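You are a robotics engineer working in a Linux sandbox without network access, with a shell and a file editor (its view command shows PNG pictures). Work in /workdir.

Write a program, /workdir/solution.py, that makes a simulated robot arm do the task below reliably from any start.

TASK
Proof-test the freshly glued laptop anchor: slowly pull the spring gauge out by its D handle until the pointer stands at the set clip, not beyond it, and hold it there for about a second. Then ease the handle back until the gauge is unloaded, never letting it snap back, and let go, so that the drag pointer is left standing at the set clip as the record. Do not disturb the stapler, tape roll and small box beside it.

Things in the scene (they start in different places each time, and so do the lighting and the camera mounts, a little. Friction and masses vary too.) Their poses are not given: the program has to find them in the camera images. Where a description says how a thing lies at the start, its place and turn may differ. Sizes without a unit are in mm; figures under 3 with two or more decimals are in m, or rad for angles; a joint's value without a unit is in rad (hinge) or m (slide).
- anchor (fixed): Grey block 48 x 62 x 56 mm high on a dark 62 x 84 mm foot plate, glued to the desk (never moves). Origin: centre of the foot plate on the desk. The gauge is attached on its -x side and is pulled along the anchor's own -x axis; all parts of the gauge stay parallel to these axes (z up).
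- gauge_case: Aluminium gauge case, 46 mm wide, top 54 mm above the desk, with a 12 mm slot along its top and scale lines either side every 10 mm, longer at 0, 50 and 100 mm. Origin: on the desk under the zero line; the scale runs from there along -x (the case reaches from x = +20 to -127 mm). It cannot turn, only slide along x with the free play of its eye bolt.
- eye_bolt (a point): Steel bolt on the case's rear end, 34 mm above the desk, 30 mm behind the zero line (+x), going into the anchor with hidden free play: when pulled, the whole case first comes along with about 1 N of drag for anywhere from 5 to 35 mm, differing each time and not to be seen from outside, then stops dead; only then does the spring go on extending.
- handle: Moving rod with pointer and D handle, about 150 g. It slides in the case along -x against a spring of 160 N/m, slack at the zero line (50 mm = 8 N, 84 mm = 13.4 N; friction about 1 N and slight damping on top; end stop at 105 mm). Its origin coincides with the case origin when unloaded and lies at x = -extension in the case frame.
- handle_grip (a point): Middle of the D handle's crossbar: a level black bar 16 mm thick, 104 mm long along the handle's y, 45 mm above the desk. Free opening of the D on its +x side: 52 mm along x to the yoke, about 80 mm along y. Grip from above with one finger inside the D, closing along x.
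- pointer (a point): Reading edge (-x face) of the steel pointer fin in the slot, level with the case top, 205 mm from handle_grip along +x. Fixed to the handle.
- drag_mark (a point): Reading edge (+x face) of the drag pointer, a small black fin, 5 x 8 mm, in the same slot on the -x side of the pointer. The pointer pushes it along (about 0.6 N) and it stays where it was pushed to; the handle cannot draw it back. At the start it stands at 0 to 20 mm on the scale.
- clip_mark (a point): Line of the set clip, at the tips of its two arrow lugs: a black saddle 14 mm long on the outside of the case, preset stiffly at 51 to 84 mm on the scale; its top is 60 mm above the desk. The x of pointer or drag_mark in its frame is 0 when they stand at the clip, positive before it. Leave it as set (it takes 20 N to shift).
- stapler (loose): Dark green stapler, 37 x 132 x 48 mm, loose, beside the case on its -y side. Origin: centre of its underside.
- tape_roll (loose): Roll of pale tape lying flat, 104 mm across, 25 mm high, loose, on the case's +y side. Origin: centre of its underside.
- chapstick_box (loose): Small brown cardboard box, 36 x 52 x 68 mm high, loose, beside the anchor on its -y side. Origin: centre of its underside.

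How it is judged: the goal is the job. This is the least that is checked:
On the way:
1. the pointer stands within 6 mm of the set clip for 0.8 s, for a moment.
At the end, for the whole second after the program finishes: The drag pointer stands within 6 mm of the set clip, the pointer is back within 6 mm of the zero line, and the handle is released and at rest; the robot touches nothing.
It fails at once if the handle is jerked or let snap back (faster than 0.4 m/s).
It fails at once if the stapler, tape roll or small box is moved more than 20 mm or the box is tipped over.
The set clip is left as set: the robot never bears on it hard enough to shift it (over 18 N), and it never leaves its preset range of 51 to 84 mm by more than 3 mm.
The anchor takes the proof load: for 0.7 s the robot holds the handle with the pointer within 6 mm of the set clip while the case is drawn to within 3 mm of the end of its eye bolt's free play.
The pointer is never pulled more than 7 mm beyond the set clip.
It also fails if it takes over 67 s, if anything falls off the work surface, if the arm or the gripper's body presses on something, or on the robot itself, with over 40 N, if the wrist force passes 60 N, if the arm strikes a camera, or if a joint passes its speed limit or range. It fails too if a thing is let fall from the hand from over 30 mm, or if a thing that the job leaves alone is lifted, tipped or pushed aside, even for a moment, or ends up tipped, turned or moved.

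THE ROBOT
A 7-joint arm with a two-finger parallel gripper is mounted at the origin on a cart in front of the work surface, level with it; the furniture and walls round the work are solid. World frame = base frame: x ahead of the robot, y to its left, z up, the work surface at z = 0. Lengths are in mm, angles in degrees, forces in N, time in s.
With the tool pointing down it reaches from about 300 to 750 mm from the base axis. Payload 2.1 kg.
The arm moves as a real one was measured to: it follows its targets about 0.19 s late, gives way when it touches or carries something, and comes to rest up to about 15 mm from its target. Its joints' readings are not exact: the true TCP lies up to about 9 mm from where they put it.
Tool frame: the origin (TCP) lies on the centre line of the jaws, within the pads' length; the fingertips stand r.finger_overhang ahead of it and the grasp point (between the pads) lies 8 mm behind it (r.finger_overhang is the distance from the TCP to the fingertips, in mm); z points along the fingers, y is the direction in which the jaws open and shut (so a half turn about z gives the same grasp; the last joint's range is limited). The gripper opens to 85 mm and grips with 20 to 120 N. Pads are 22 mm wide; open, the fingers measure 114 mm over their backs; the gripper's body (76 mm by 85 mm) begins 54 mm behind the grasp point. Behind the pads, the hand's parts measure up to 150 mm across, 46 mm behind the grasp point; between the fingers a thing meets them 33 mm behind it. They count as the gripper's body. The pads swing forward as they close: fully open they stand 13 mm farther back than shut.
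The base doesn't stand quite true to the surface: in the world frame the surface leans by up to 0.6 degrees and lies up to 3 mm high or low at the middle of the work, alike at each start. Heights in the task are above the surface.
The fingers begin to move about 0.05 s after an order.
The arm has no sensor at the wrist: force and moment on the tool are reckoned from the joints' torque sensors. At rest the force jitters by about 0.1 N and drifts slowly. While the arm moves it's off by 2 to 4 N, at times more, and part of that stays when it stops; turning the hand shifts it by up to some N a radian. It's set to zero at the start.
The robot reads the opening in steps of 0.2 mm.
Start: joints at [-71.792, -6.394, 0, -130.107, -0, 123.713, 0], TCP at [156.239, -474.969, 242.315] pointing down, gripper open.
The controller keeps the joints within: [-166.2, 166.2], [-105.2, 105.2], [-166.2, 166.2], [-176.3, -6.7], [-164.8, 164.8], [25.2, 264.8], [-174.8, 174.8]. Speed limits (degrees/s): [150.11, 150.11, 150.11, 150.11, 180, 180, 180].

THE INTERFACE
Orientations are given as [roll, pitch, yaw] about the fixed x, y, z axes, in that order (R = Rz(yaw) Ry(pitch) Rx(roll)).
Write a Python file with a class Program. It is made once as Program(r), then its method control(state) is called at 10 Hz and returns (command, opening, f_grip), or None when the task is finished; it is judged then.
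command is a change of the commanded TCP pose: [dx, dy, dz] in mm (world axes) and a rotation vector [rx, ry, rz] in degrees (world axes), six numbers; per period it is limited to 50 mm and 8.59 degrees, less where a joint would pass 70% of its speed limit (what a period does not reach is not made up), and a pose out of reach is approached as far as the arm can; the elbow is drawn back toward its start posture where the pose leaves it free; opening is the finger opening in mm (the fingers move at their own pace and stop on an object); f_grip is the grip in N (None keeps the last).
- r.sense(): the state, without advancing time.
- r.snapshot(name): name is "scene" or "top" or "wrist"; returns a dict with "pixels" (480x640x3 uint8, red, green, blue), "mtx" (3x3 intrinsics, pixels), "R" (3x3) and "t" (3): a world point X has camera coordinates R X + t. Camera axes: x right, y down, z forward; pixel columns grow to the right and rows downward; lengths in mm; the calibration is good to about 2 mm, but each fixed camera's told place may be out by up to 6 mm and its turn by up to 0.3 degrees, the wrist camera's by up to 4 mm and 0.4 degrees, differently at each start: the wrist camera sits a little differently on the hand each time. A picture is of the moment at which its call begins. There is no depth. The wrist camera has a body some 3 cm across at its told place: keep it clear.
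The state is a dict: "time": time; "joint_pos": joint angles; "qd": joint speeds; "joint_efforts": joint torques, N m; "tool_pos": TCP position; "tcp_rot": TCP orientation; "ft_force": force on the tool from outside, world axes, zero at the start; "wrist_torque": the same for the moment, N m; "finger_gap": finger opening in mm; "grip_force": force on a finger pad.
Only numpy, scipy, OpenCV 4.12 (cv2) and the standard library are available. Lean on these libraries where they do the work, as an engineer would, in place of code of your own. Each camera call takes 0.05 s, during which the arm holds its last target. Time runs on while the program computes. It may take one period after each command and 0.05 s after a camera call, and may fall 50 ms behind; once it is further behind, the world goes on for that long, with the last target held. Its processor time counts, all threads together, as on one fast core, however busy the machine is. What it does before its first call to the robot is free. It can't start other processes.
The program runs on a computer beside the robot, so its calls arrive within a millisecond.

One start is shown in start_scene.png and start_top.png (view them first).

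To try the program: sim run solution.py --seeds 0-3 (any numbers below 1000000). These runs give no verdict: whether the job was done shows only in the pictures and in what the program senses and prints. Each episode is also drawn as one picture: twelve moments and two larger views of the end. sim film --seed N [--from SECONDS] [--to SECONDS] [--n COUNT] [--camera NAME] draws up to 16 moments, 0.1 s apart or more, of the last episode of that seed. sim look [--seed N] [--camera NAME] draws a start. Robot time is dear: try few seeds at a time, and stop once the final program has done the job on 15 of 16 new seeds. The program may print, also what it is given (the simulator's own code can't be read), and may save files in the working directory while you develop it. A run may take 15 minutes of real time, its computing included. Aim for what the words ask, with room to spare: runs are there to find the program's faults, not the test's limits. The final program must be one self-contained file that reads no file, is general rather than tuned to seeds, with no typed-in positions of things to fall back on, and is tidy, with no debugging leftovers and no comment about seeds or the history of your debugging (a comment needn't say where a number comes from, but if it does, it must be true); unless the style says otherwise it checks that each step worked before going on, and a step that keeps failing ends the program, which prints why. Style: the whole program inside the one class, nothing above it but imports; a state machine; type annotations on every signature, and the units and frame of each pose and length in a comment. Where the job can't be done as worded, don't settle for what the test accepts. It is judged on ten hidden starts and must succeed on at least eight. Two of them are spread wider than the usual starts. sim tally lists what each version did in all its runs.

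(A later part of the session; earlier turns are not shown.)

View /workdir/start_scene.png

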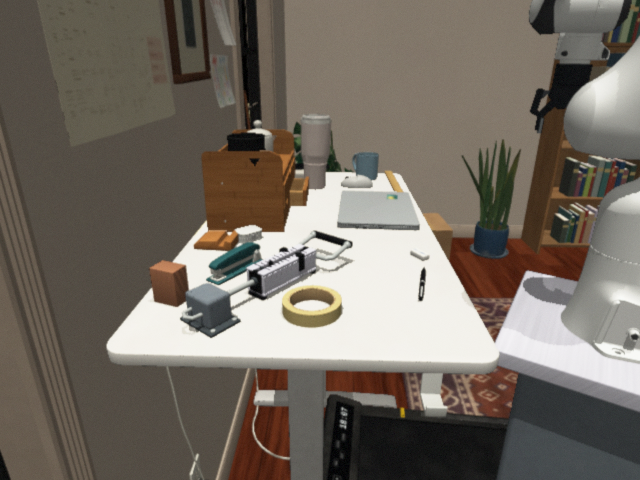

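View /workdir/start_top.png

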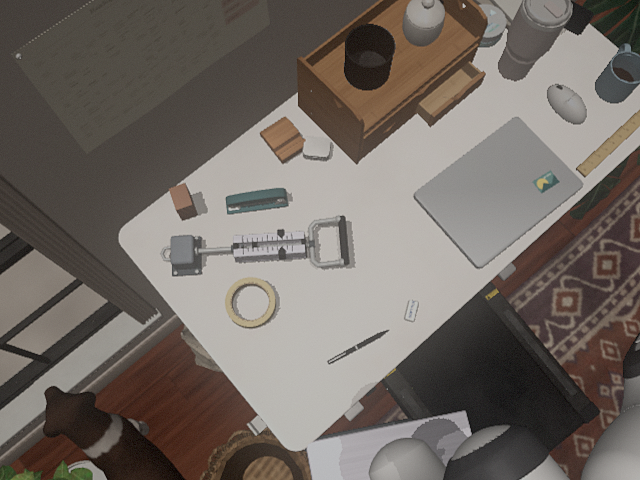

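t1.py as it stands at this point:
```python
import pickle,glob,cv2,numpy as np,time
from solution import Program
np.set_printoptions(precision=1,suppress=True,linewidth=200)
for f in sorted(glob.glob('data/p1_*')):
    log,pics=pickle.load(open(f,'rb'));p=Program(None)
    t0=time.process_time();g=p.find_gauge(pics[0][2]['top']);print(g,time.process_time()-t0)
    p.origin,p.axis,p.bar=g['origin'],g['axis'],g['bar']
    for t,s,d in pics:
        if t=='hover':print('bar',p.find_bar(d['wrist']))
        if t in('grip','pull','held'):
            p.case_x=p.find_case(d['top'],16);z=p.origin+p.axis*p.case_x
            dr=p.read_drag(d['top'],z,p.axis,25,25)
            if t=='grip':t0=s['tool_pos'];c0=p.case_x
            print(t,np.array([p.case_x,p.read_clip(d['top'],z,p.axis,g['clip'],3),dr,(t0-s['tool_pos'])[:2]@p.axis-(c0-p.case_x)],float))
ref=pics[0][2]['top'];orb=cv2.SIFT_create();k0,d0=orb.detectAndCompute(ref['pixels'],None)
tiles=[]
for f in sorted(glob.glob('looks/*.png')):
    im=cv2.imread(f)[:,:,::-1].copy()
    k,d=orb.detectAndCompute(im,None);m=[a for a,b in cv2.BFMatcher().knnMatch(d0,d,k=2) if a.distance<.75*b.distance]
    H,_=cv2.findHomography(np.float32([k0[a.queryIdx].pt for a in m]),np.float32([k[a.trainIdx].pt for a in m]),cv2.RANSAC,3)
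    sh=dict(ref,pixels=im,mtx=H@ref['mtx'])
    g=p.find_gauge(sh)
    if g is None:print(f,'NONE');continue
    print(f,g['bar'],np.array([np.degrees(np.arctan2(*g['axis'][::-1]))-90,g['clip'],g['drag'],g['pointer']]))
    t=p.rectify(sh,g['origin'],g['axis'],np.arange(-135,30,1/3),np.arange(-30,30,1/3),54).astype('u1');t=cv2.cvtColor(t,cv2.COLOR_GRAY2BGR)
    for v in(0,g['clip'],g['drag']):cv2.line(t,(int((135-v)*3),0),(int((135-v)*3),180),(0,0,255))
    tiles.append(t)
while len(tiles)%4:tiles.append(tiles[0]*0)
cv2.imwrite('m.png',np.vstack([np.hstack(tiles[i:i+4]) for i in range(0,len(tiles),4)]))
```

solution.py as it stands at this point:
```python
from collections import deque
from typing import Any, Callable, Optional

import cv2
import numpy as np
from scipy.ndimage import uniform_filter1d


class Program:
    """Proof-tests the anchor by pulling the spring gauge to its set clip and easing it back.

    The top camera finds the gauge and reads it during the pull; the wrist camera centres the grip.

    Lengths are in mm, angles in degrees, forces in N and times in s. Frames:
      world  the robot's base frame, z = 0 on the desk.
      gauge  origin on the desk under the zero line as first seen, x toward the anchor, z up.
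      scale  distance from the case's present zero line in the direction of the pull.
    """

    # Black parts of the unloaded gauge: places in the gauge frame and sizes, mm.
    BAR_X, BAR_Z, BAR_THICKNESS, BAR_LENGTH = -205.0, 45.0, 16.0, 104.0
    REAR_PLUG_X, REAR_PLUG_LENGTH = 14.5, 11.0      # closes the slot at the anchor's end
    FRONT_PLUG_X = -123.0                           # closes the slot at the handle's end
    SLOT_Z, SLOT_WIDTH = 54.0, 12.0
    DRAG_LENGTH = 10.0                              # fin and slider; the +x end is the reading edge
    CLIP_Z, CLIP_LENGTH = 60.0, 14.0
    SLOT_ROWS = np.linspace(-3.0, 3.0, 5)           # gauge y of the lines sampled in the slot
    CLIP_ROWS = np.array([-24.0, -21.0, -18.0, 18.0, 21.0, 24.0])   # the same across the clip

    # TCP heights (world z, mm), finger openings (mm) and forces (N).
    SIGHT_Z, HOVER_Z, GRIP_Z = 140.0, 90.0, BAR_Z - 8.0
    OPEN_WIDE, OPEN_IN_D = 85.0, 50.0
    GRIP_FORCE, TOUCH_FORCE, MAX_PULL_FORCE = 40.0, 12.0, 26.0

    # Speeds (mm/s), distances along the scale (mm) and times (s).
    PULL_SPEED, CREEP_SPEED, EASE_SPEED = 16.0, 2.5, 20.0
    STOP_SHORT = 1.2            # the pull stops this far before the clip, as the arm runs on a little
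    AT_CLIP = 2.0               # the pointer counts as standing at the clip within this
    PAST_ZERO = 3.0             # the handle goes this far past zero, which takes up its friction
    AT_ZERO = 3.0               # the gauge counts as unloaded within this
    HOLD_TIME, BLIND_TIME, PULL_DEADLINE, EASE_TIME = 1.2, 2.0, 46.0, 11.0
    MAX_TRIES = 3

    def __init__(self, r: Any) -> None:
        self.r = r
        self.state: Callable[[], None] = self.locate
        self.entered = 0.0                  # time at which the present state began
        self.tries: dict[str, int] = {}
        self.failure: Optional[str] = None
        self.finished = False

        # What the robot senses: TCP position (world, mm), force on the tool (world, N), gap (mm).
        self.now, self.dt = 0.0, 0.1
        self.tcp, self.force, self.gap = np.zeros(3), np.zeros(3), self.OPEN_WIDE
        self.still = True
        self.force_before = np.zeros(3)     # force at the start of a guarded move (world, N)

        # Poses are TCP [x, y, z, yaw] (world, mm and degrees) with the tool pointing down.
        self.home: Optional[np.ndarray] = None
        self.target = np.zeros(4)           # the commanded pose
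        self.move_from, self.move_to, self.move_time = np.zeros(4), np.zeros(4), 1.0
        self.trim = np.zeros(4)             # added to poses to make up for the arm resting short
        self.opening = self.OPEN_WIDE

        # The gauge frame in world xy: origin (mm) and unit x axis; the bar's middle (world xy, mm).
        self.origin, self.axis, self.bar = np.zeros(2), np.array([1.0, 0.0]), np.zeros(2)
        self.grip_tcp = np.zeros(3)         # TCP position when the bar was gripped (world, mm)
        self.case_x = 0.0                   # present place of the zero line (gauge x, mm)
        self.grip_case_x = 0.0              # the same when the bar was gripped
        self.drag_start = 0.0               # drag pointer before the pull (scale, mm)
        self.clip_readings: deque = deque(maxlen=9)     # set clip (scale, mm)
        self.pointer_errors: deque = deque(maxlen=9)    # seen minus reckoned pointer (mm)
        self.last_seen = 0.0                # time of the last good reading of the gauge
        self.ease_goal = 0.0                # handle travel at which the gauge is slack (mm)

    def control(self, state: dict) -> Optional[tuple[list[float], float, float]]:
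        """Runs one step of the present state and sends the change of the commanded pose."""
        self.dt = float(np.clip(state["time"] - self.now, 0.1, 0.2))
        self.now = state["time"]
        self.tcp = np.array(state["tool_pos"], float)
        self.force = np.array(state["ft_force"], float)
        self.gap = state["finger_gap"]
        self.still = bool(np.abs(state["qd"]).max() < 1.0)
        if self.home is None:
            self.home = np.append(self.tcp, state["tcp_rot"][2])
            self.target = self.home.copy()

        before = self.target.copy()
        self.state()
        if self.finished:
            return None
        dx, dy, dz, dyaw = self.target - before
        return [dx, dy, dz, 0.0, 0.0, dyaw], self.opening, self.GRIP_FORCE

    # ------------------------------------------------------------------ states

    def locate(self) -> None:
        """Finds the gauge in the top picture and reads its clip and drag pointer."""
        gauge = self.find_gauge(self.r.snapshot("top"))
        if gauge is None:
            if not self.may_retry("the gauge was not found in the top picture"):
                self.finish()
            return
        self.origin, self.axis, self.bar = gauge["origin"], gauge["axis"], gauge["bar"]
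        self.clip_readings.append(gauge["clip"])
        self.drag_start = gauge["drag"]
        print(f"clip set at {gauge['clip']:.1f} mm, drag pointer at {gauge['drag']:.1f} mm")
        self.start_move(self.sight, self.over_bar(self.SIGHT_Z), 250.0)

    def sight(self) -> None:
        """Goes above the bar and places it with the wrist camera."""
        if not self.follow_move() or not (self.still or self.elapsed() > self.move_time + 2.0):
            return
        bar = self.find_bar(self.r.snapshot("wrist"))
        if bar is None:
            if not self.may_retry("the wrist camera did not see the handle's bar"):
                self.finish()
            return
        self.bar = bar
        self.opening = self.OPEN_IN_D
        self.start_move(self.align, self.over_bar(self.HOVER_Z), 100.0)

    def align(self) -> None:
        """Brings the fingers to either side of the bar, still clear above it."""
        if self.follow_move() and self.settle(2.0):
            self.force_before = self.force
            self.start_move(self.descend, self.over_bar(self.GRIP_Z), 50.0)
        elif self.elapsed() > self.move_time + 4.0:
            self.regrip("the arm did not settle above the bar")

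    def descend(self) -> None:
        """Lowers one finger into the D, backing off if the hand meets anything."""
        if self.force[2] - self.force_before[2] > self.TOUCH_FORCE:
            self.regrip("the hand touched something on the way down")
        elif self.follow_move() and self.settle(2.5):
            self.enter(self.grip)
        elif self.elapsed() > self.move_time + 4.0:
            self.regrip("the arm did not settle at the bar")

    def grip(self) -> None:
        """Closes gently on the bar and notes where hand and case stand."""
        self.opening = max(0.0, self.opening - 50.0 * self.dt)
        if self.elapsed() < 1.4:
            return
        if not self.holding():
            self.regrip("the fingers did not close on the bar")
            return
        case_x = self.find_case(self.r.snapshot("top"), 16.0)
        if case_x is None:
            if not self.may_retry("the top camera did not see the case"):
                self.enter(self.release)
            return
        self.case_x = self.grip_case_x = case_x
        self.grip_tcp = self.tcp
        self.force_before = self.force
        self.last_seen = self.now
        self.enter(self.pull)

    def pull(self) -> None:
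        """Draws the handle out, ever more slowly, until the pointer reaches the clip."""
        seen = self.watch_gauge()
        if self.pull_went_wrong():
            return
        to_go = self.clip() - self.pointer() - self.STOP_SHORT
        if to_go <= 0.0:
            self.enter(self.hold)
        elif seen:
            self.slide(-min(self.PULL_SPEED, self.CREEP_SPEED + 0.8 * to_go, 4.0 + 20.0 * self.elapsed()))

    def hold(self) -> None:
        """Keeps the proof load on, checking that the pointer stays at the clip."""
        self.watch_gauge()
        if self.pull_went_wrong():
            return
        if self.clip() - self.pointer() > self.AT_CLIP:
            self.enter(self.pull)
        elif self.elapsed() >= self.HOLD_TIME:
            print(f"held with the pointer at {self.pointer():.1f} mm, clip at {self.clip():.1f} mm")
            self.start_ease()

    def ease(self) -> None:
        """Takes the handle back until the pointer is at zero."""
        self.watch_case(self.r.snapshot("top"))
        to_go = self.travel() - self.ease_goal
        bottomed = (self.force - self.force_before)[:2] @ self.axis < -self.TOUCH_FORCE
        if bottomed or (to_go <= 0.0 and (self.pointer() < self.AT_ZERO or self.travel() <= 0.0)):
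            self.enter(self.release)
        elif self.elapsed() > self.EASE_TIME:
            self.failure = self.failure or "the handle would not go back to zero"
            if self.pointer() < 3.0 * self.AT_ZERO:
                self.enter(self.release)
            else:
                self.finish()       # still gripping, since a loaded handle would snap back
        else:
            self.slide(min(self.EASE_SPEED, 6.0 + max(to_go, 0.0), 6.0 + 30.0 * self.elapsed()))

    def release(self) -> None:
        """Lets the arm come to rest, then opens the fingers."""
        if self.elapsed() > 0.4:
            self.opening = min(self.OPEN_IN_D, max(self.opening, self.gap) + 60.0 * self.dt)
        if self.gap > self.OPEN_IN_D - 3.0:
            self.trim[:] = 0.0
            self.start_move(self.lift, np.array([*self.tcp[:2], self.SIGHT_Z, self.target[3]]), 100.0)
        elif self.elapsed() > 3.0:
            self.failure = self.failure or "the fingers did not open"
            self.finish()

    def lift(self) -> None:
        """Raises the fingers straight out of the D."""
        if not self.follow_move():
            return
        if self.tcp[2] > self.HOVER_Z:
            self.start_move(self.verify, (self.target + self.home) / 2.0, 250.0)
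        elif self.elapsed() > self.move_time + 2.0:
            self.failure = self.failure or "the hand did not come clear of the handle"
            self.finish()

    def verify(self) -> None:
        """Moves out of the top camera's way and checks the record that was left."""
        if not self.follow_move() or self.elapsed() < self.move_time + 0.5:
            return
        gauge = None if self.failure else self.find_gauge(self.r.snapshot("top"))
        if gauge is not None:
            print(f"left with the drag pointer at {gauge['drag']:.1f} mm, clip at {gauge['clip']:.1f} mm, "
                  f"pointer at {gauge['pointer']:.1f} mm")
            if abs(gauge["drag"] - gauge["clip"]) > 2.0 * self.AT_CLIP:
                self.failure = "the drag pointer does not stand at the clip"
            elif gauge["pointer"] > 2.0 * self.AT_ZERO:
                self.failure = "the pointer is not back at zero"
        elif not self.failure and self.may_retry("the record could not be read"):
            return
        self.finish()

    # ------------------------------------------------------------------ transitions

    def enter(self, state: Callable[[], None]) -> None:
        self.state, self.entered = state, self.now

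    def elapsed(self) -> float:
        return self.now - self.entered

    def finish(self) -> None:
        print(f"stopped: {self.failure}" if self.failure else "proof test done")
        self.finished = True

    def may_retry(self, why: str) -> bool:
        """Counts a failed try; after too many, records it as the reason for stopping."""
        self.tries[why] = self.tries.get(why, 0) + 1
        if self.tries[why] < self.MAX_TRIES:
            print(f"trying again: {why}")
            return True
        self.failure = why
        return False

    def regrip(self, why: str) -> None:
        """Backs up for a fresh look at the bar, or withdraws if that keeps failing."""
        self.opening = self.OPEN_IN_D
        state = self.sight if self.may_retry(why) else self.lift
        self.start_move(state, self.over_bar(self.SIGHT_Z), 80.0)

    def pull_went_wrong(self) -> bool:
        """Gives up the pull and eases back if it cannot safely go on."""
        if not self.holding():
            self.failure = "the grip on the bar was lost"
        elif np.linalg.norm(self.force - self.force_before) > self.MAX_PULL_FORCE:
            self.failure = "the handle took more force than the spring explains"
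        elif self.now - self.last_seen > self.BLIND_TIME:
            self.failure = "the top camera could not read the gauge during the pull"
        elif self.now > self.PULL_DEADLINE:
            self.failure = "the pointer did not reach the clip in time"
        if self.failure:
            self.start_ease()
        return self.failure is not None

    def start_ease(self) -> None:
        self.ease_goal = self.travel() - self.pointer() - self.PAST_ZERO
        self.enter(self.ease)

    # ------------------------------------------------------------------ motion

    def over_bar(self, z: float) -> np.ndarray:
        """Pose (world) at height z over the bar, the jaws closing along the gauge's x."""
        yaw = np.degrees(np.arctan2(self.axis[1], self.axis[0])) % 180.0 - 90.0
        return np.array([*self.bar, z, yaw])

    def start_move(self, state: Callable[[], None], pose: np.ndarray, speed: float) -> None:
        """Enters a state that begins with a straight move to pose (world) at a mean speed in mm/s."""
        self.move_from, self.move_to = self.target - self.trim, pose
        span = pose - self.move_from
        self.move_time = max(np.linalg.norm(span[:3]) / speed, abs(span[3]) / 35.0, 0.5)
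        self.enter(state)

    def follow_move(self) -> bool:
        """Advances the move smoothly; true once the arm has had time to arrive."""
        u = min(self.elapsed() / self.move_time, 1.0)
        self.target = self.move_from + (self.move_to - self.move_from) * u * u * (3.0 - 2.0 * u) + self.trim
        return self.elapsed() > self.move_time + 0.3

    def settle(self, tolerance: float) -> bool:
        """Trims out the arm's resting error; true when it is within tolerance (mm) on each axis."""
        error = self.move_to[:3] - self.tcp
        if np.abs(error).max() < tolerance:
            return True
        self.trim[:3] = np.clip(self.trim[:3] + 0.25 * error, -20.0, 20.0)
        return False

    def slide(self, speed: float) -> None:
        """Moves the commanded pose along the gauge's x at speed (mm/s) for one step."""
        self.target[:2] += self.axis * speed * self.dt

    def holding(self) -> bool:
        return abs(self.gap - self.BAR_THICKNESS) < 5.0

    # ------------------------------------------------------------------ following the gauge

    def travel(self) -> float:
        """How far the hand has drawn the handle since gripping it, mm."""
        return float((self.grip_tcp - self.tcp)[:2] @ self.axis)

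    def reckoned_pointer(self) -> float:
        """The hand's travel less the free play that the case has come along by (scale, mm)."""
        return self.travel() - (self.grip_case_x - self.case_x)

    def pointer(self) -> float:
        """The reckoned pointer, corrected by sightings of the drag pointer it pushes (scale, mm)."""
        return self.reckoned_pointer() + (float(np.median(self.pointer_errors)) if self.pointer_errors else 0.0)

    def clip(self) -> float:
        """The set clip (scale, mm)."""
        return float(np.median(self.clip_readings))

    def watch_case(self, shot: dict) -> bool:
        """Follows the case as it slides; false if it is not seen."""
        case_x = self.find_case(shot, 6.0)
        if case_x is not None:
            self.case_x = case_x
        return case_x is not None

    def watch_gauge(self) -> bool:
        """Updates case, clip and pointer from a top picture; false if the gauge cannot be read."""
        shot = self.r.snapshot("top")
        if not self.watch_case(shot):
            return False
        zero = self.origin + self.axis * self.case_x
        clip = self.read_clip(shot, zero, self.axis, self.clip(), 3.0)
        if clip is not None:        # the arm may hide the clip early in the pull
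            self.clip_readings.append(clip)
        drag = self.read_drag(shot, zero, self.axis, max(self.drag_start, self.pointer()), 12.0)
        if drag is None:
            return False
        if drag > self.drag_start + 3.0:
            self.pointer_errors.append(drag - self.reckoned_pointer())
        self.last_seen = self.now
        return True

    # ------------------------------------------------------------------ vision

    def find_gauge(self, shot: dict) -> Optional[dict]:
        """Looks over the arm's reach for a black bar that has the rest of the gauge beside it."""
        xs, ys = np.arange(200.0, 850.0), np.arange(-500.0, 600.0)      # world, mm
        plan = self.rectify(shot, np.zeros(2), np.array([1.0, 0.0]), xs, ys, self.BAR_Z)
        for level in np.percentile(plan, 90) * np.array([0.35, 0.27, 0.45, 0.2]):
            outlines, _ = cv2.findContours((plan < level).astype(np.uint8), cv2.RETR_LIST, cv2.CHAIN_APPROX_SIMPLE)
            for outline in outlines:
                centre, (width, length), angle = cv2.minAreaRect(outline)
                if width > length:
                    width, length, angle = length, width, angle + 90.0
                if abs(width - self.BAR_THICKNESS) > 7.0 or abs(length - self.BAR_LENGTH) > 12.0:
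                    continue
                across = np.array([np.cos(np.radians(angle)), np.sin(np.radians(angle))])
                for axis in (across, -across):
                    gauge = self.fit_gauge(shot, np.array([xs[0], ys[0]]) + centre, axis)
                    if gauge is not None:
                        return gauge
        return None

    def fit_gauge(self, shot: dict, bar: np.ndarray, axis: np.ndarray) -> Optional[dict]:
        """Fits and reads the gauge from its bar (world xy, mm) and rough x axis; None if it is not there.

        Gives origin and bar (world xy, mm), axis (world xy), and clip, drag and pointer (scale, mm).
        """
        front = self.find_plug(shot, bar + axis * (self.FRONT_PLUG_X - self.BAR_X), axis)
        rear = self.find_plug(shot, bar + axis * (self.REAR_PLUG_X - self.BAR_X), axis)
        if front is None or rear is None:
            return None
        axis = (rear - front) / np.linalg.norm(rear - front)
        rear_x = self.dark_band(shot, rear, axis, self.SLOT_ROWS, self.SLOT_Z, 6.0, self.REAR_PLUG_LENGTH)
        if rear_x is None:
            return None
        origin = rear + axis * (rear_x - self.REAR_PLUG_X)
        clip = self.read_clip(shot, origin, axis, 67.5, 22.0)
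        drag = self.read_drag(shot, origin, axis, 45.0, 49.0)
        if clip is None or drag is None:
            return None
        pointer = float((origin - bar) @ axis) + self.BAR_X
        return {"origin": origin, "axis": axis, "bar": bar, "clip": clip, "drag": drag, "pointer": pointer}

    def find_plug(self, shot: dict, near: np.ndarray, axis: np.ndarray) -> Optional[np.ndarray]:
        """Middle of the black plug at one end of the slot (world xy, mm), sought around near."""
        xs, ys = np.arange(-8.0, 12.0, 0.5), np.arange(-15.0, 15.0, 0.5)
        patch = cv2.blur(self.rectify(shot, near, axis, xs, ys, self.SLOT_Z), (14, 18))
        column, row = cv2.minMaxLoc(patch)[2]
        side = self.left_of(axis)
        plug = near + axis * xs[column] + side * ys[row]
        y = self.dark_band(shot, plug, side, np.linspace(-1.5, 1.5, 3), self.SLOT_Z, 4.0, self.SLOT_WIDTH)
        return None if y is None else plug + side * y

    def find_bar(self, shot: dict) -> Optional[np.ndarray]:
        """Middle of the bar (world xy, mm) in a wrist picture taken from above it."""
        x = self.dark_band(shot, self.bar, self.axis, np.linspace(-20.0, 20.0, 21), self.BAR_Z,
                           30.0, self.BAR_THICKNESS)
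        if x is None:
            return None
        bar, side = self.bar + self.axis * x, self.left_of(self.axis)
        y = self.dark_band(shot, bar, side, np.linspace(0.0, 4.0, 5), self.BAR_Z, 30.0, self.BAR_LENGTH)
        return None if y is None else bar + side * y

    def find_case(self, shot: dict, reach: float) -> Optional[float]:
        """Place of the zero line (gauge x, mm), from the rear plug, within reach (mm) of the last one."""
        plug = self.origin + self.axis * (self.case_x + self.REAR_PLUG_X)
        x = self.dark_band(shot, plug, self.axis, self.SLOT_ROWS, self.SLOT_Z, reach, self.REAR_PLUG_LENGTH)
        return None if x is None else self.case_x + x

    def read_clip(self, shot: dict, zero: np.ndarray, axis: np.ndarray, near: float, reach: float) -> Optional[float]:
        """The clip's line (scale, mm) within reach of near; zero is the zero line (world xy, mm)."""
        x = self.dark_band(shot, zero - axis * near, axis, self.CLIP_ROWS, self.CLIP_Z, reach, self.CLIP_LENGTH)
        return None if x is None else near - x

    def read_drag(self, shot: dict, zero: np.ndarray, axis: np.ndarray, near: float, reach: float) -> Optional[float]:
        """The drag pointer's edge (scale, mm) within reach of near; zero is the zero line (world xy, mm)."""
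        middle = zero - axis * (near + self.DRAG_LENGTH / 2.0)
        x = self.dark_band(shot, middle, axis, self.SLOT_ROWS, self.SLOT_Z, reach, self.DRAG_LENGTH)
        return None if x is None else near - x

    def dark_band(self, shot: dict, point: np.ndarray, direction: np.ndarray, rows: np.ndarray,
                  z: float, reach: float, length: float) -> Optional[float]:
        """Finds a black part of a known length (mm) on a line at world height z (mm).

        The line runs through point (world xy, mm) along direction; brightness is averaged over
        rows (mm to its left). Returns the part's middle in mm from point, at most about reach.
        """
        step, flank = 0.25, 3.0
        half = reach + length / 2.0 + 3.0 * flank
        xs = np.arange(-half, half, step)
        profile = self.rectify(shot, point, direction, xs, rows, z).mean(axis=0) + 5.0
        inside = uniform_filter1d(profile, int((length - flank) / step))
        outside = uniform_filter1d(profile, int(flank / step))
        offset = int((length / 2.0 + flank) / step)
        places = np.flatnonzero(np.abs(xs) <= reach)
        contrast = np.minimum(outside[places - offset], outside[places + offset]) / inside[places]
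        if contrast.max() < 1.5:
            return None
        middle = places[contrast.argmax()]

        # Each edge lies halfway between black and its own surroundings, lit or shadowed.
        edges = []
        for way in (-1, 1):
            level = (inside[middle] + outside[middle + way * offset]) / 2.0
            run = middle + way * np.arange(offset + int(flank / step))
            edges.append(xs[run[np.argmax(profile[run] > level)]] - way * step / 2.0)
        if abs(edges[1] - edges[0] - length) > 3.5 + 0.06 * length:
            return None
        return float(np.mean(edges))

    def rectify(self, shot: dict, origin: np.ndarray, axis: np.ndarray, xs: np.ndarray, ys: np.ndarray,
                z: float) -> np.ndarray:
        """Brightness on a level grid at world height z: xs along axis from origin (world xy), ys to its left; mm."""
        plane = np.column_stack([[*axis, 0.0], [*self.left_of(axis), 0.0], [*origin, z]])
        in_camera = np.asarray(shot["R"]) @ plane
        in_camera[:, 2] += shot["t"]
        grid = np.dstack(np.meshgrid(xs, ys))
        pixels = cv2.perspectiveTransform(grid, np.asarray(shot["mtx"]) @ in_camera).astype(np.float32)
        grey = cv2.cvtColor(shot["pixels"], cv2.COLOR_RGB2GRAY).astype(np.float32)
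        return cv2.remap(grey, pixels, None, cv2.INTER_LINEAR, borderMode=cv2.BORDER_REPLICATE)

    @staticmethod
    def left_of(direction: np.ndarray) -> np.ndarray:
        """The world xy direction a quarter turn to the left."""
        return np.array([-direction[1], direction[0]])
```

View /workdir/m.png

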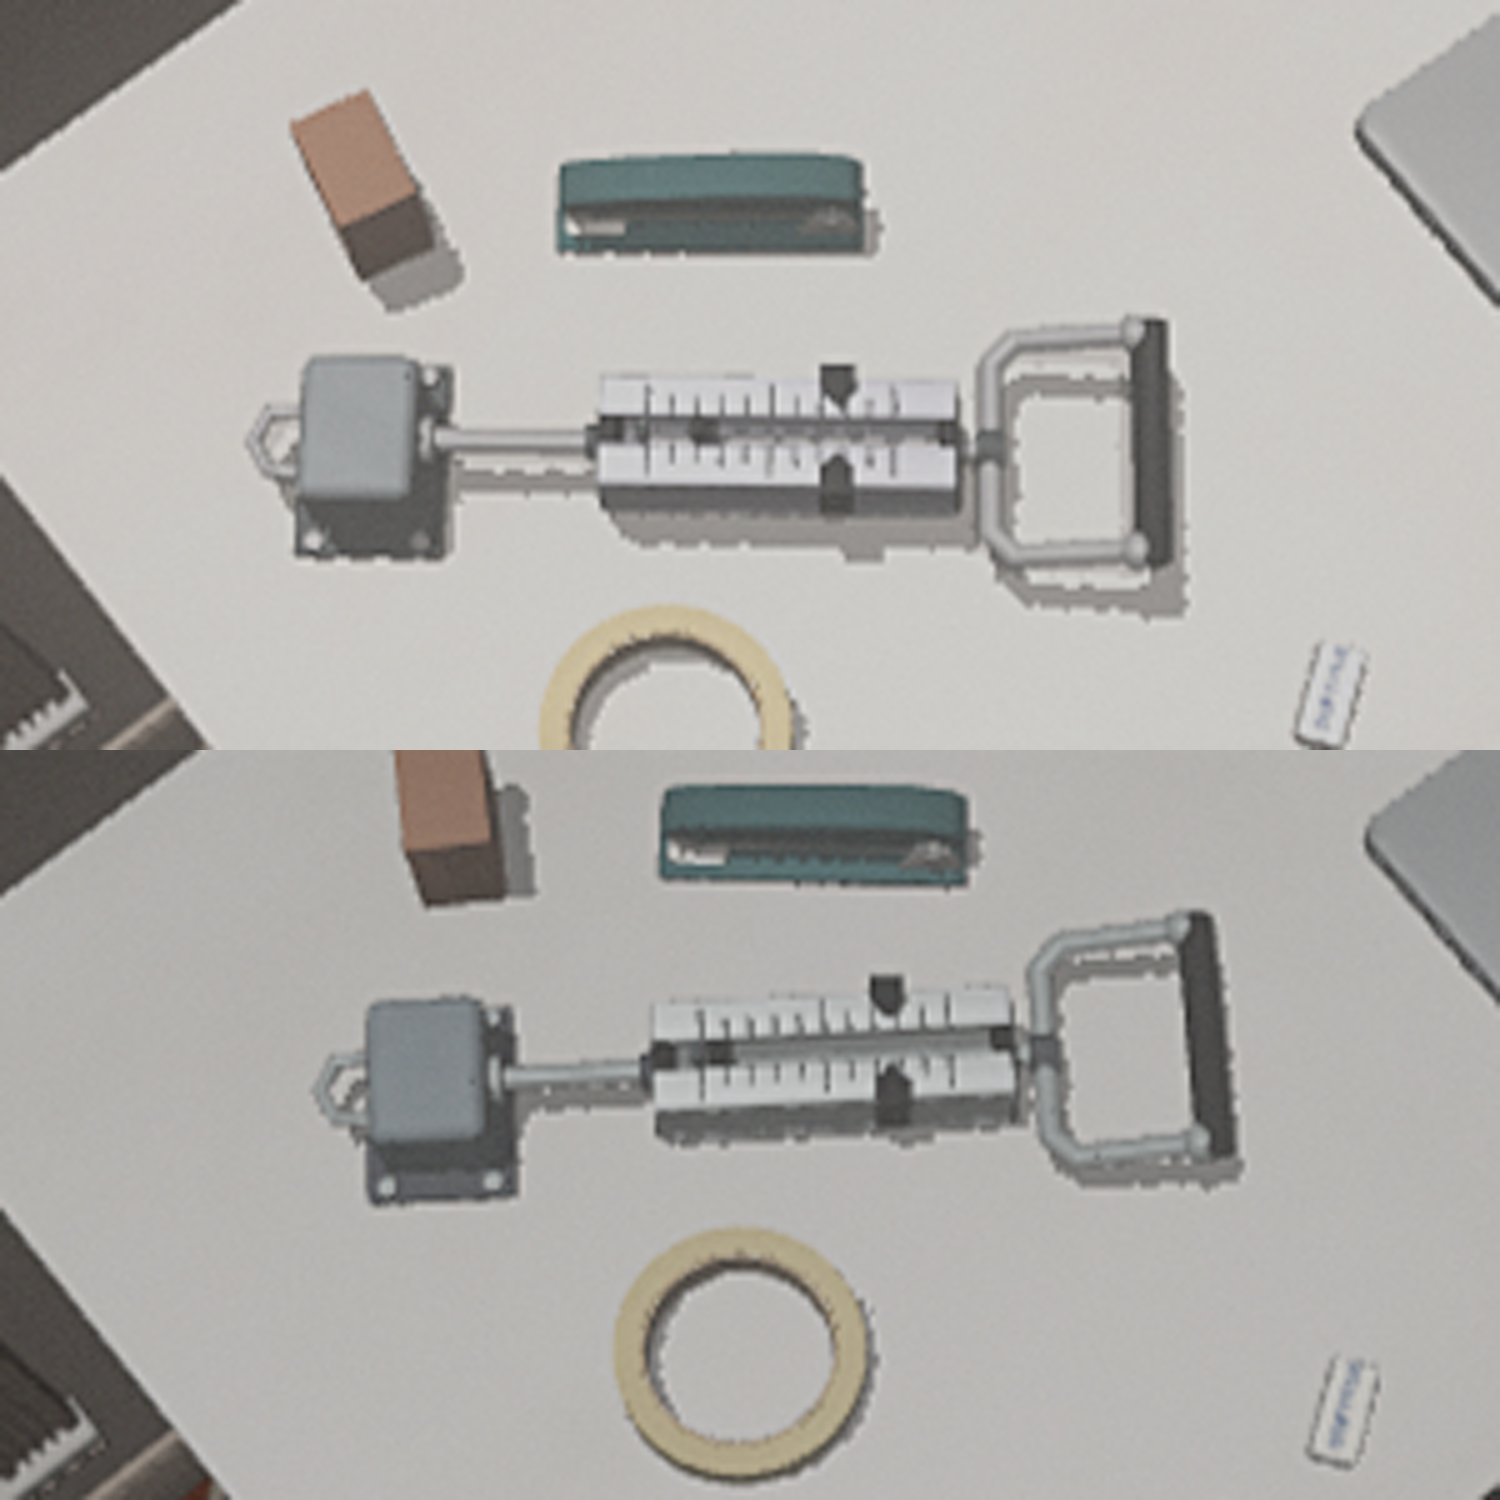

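```bash
cd /workdir; cat > ed.py <<'E'
import re
s=open('solution.py').read()
def rep(a,b):
    global s
    assert s.count(a)==1,(a,s.count(a)); s=s.replace(a,b)
def method(name,new):
    global s
    m=re.search(r'    def '+name+r'\(.*?(?=\n    def |\n    # ---|\n    @)',s,re.S)
    s=s[:m.start()]+new.strip('\n')+'\n'+s[m.end():] if new else s[:m.start()]+s[m.end()+1:]
rep("import uniform_filter1d","import gaussian_filter1d, grey_closing, uniform_filter1d")
rep('''    # Black parts of the unloaded gauge: places in the gauge frame and sizes, mm.''','''    # Parts of the unloaded gauge: places in the gauge frame and sizes, mm.''')
rep('''    REAR_PLUG_X, REAR_PLUG_LENGTH = 14.5, 11.0      # closes the slot at the anchor's end
    FRONT_PLUG_X = -123.0                           # closes the slot at the handle's end
''','''    REAR_PLUG_X, FRONT_PLUG_X = 14.5, -123.0        # the black plugs that close the slot
''')
rep('''    SLOT_ROWS = np.linspace(-3.0, 3.0, 5)           # gauge y of the lines sampled in the slot
    CLIP_ROWS = np.array([-24.0, -21.0, -18.0, 18.0, 21.0, 24.0])   # the same across the clip
''','''    CLIP_MIN, CLIP_MAX = 51.0, 84.0                 # range of the clip's setting (scale)
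    DRAG_PUSHED = 28.0                              # past here the pointer surely pushes the drag pointer (scale)

    # Gauge y (mm) of the rows along which the pictures are sampled; all but the first on both sides.
    SLOT_ROWS = np.linspace(-3.0, 3.0, 5)
    SHORT_LINE_ROWS, LONG_LINE_ROWS = np.linspace(8.5, 12.5, 5), np.linspace(15.5, 18.5, 4)
    LUG_ROWS = np.linspace(18.0, 23.0, 4)
''')
rep('''        self.drag_start = 0.0               # drag pointer before the pull (scale, mm)
        self.clip_readings: deque = deque(maxlen=9)     # set clip (scale, mm)
''','''        self.clip = 0.0                     # the set clip (scale, mm)
''')
rep('''        self.clip_readings.append(gauge["clip"])
        self.drag_start = gauge["drag"]
        print(f"clip set at {gauge['clip']:.1f} mm, drag pointer at {gauge['drag']:.1f} mm")
''','''        self.clip = gauge["clip"]
        print(f"clip set at {self.clip:.1f} mm")
''')
rep("reads its clip and drag pointer","reads its clip")
rep('''        case_x = self.find_case(self.r.snapshot("top"), 16.0)
        if case_x is None:
''','''        if not self.watch_case(self.r.snapshot("top")):
''')
rep("self.case_x = self.grip_case_x = case_x","self.grip_case_x = self.case_x")
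s=s.replace("self.clip()","self.clip")
method('clip','')
rep('''        if gauge is not None:
            print(f"left with the drag pointer at {gauge['drag']:.1f} mm, clip at {gauge['clip']:.1f} mm, "
                  f"pointer at {gauge['pointer']:.1f} mm")
            if abs(gauge["drag"] - gauge["clip"]) > 2.0 * self.AT_CLIP:
''','''        drag = gauge and self.read_drag(shot, gauge["origin"], gauge["axis"], gauge["clip"], 20.0)
        if drag is not None:
            print(f"left with the drag pointer at {drag:.1f} mm, clip at {gauge['clip']:.1f} mm, "
                  f"pointer at {gauge['pointer']:.1f} mm")
            if abs(drag - gauge["clip"]) > 2.0 * self.AT_CLIP:
''')
rep('''        gauge = None if self.failure else self.find_gauge(self.r.snapshot("top"))
''','''        shot = self.r.snapshot("top")
        gauge = None if self.failure else self.find_gauge(shot)
''')
method('watch_case','''
    def watch_case(self, shot: dict) -> bool:
        """Follows the case by its clip, or by its scale while the arm hides the clip; false if unseen."""
        zero = self.origin + self.axis * self.case_x
        clip = self.read_clip(shot, zero, self.axis, self.clip, 14.0)
        shift = self.find_zero(shot, zero, self.axis, 8.0) if clip is None else self.clip - clip
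        if shift is not None:
            self.case_x += shift
        return shift is not None
''')
method('watch_gauge','''
    def watch_gauge(self) -> bool:
        """Updates case and pointer from a top picture; false if the case is not seen."""
        shot = self.r.snapshot("top")
        if not self.watch_case(shot):
            return False
        if self.pointer() < self.DRAG_PUSHED:
            self.last_seen = self.now
            return True
        drag = self.read_drag(shot, self.origin + self.axis * self.case_x, self.axis, self.pointer(), 12.0)
        if drag is not None:
            self.pointer_errors.append(drag - self.reckoned_pointer())
            self.last_seen = self.now
        return True
''')
rep("[0.35, 0.27, 0.45, 0.2]","[0.4, 0.3, 0.5, 0.2, 0.6]")
rep("and clip, drag and pointer (scale","and clip and pointer (scale")
a=s.index("        rear_x = self.dark_band");b=s.index("    def find_plug")
s=s[:a]+'''        zero = rear - axis * self.REAR_PLUG_X
        shift = self.find_zero(shot, zero, axis, 5.0)
        if shift is None:
            return None
        origin = zero + axis * shift
        clip = self.read_clip(shot, origin, axis, (self.CLIP_MIN + self.CLIP_MAX) / 2.0,
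                              (self.CLIP_MAX - self.CLIP_MIN) / 2.0 + 5.0)
        if clip is None:
            return None
        pointer = float((origin - bar) @ axis) + self.BAR_X
        return {"origin": origin, "axis": axis, "bar": bar, "clip": clip, "pointer": pointer}

'''+s[b:]
rep("xs, ys = np.arange(-8.0, 12.0, 0.5), np.arange(-15.0, 15.0, 0.5)","xs, ys = np.arange(-6.0, 9.0, 0.5), np.arange(-15.0, 15.0, 0.5)")
rep('''        zero = rear - axis * self.REAR_PLUG_X
        shift = self.find_zero(shot, zero, axis, 5.0)
''','''        zero = rear + axis * ((bar - rear) @ axis - self.BAR_X)
        shift = self.find_zero(shot, zero, axis, 8.0)
''')
method('find_case','''
    def find_zero(self, shot: dict, near: np.ndarray, axis: np.ndarray, reach: float) -> Optional[float]:
        """The zero line in mm along axis from near (world xy, mm), by matching the scale's lines."""
        step = 0.25
        xs = np.arange(-110.0 - reach, 10.0 + reach, step)
        shifts = np.arange(-reach, reach, step)
        score = np.zeros_like(shifts)
        for rows, spacing in ((self.SHORT_LINE_ROWS, 10.0), (self.LONG_LINE_ROWS, 50.0)):
            strips = np.log(self.rectify(shot, near, axis, xs, np.concatenate([rows, -rows]), self.SLOT_Z) + 5.0)
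            thin_and_dark = np.minimum(grey_closing(strips, size=(1, int(6.0 / step))) - strips, 0.5)
            lines = gaussian_filter1d(thin_and_dark.mean(axis=0), 0.75 / step)
            for line in np.arange(0.0, 101.0, spacing):
                score += np.interp(shifts - line, xs, lines)
        return float(shifts[score.argmax()]) if score.max() > np.median(score) + 0.3 else None
''')
method('read_clip','''
    def read_clip(self, shot: dict, zero: np.ndarray, axis: np.ndarray, near: float, reach: float) -> Optional[float]:
        """The clip's line (scale, mm) within reach of near; zero is the zero line (world xy, mm)."""
        lugs = [self.dark_band(shot, zero - axis * near, axis, rows, self.CLIP_Z, reach, self.CLIP_LENGTH)
                for rows in (self.LUG_ROWS, -self.LUG_ROWS)]
        if None in lugs or abs(lugs[0] - lugs[1]) > 2.5:
            return None
        return near - float(np.mean(lugs))
''')
rep("contrast.max() < 1.5","contrast.max() < 1.2")
rep("3.5 + 0.06 * length","4.0 + 0.06 * length")
open('solution.py','w').write(s)

s=open('t1.py').read()
a=s.index("            p.case_x=p.find");b=s.index("ref=")
s=s[:a]+'''            p.clip=g['clip'];z=p.origin+p.axis*p.case_x;c=p.case_x;fz=p.find_zero(d['top'],z,p.axis,14);cl=p.read_clip(d['top'],z,p.axis,p.clip,14)
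            p.case_x=c+fz;z=p.origin+p.axis*p.case_x
            dr=p.read_drag(d['top'],z,p.axis,25,25)
            if t=='grip':t0=s['tool_pos'];c0=p.case_x
            print(t,np.array([p.case_x,c+p.clip-cl if cl else None,dr,(t0-s['tool_pos'])[:2]@p.axis-(c0-p.case_x)],float))
'''+s[b:]
rep("    print(f,g['bar']","    g['drag']=p.read_drag(sh,g['origin'],g['axis'],10,12) or -9;print([p.find_zero(sh,g['origin']+g['axis']*e,g['axis'],8)+e for e in(-7,7)],f,g['bar']")
open('t1.py','w').write(s)
E
python3 ed.py && python3 t1.py
```

View /workdir/m.png

```text
{'origin': array([560.9, 198.3]), 'axis': array([0.2, 1. ]), 'bar': array([522.1,  -3.5]), 'clip': 71.0, 'pointer': 0.5} 0.05056053199999999
bar [523.5  -9.4]
grip [ 5.   5.1 15.1  0. ]
pull [ 5.   5.1 15.   0. ]
pull [ 5.   5.  15.   1.4]
pull [ 5.   5.  15.1  4.9]
pull [ 1.2  1.3 14.6  5.4]
pull [-4.  -3.7 14.9  5.5]
pull [-7.5 -7.4 15.   7.7]
pull [-7.5 -7.4 15.1 12. ]
pull [-7.5 -7.3 15.  16.1]
pull [-7.5 -7.4 19.  19.9]
pull [-7.5 -7.4 23.2 24.4]
held [-7.5 -7.4 29.9 31.3]
{'origin': array([544.7, 248.9]), 'axis': array([-0.1,  1. ]), 'bar': array([567.8,  46. ]), 'clip': 78.0625, 'pointer': -0.75} 0.033855265999999995
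bar [577.5  27.9]
grip [12.5  nan  8.6  0. ]
pull [12.5  nan  8.6  0. ]
pull [12.5  nan  8.6  0.1]
pull [12.5  nan  8.6  3.3]
pull [11.2 12.4  9.   5.7]
pull [5.8 6.8 9.1 6. ]
pull [-0.2  0.7  9.   5.9]
pull [-6.2 -5.1  8.9  5.8]
pull [-12.  -11.1   9.    6. ]
pull [-18.  -17.    8.9   5.8]
pull [-22.2 -21.8   8.9   7.3]
held [-22.2 -22.2  12.1  12.9]
[0.0, 0.0] looks/100.png [473.1 -39.5] [-9.8 76.4 18.  -2. ]
[0.0, 0.0] looks/101.png [523.5 -25.5] [-0.2 79.   7.9 -1.8]
[0.0, 0.0] looks/102.png [500.7 -93.6] [-5.7 79.9 11.2 -1.2]
[0.0, 0.0] looks/103.png [520.4 -91.5] [ 4.7 59.8 12.9 -2.5]
[0.0, 0.0] looks/104.png [506.5 -47.6] [-8.3 74.8  8.6 -1.8]
[0.0, 0.0] looks/105.png [564.5  -5.5] [-1.6 79.8 11.1 -1.2]
[0.0, 0.0] looks/106.png [ 535.6 -126.7] [-2.5 61.2  3.8 -0.8]
[0.0, 0.0] looks/107.png [558.  -42.1] [ 2.3 64.1 19.5 -2.2]
[0.0, 0.0] looks/108.png [537.6 -10.9] [-4.3 66.5 18.  -1. ]
[0.0, 0.0] looks/109.png [531.8  10. ] [-4.5 55.7 10.1 -1.8]
[0.0, 0.0] looks/110.png [506.  -17.3] [-1.7 53.2 14.6 -1.5]
[0.0, 0.0] looks/111.png [481.5 -23. ] [ 1.  77.2 19.6  0. ]
[0.0, 0.0] looks/112.png [466.9  25.5] [-10.4  78.6   6.5  -1. ]
[0.0, 0.0] looks/113.png [ 518.5 -114. ] [ 0.1 66.6  3.8 -2.2]
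[0.0, 0.0] looks/114.png [ 535.5 -120.8] [ 1.9 64.6  9.9 -1.8]
[0.0, 0.0] looks/115.png [565.9 -43. ] [ 3.9 71.   8.4 -1.5]
[0.0, 0.0] looks/116.png [535.6  -1.5] [ 6.3 60.6 11.2 -0.8]
[0.0, 0.0] looks/117.png [ 502.6 -119.5] [-4.5 72.3  8.1 -2.5]
[0.0, 0.0] looks/118.png [526.5 -26.2] [-7.2 72.7 18.6 -1.3]
[0.0, 0.0] looks/119.png [550.9 -71.4] [-8.2 69.   0.8 -2. ]
[0.0, 0.0] looks/120.png [ 531.5 -107.2] [ 1.1 68.   7.1 -1.8]
[0.0, 0.0] looks/121.png [498.  -25.5] [-0.3 65.4  8.5 -2. ]
[0.0, 0.0] looks/122.png [518.4 -64.6] [-6.8 76.   1.  -0.8]
[0.0, 0.0] looks/123.png [500.  -18.5] [-7.4 81.1  6.5 -1.2]
[0.0, 0.0] looks/124.png [538.  -33.6] [ 2.7 56.2 11.8 -2.3]
[0.0, 0.0] looks/125.png [486.4 -33.9] [-7.9 76.6 17.9 -2. ]
[0.0, 0.0] looks/126.png [528.4  53.6] [ 6.9 77.9 18.9 -0.3]
[0.0, 0.0] looks/127.png [580.9  55.8] [ 5.5 82.2 16.2 -1. ]
[0.0, 0.0] looks/128.png [490.6 -18.6] [-3.5 80.8 17.  -1.5]
[0.0, 0.0] looks/129.png [ 545.4 -113.7] [ 5.3 80.3  6.4  0.5]
[0.0, 0.0] looks/130.png [532.6  40.1] [-3.1 51.2 10.9 -1. ]
[0.0, 0.0] looks/131.png [521.9  47.4] [-8.  80.5 12.4 -1. ]
[0.0, 0.0] looks/132.png [527.4 -72.7] [ 5.1 67.9 18.1 -1.5]
[0.0, 0.0] looks/133.png [499. -26.] [-0.5 77.4 17.2 -1.8]
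[0.0, 0.0] looks/134.png [565.4 -70.2] [ 3.1 74.8 12.6 -1.2]
[0.0, 0.0] looks/135.png [504.1  27.2] [ 7.  80.9 10.8 -1.2]
[0.0, 0.0] looks/136.png [482.7  21.3] [-4.  81.4  5.5 -2.8]
[0.0, 0.0] looks/137.png [544.    6.1] [ 0.5 69.3  7.4 -0.8]
[0.0, 0.0] looks/138.png [507.6 -57.1] [ 6.2 71.4  3.5 -2. ]
[0.0, 0.0] looks/139.png [479.   30.8] [-9.8 76.1  5.9 -0.8]
```

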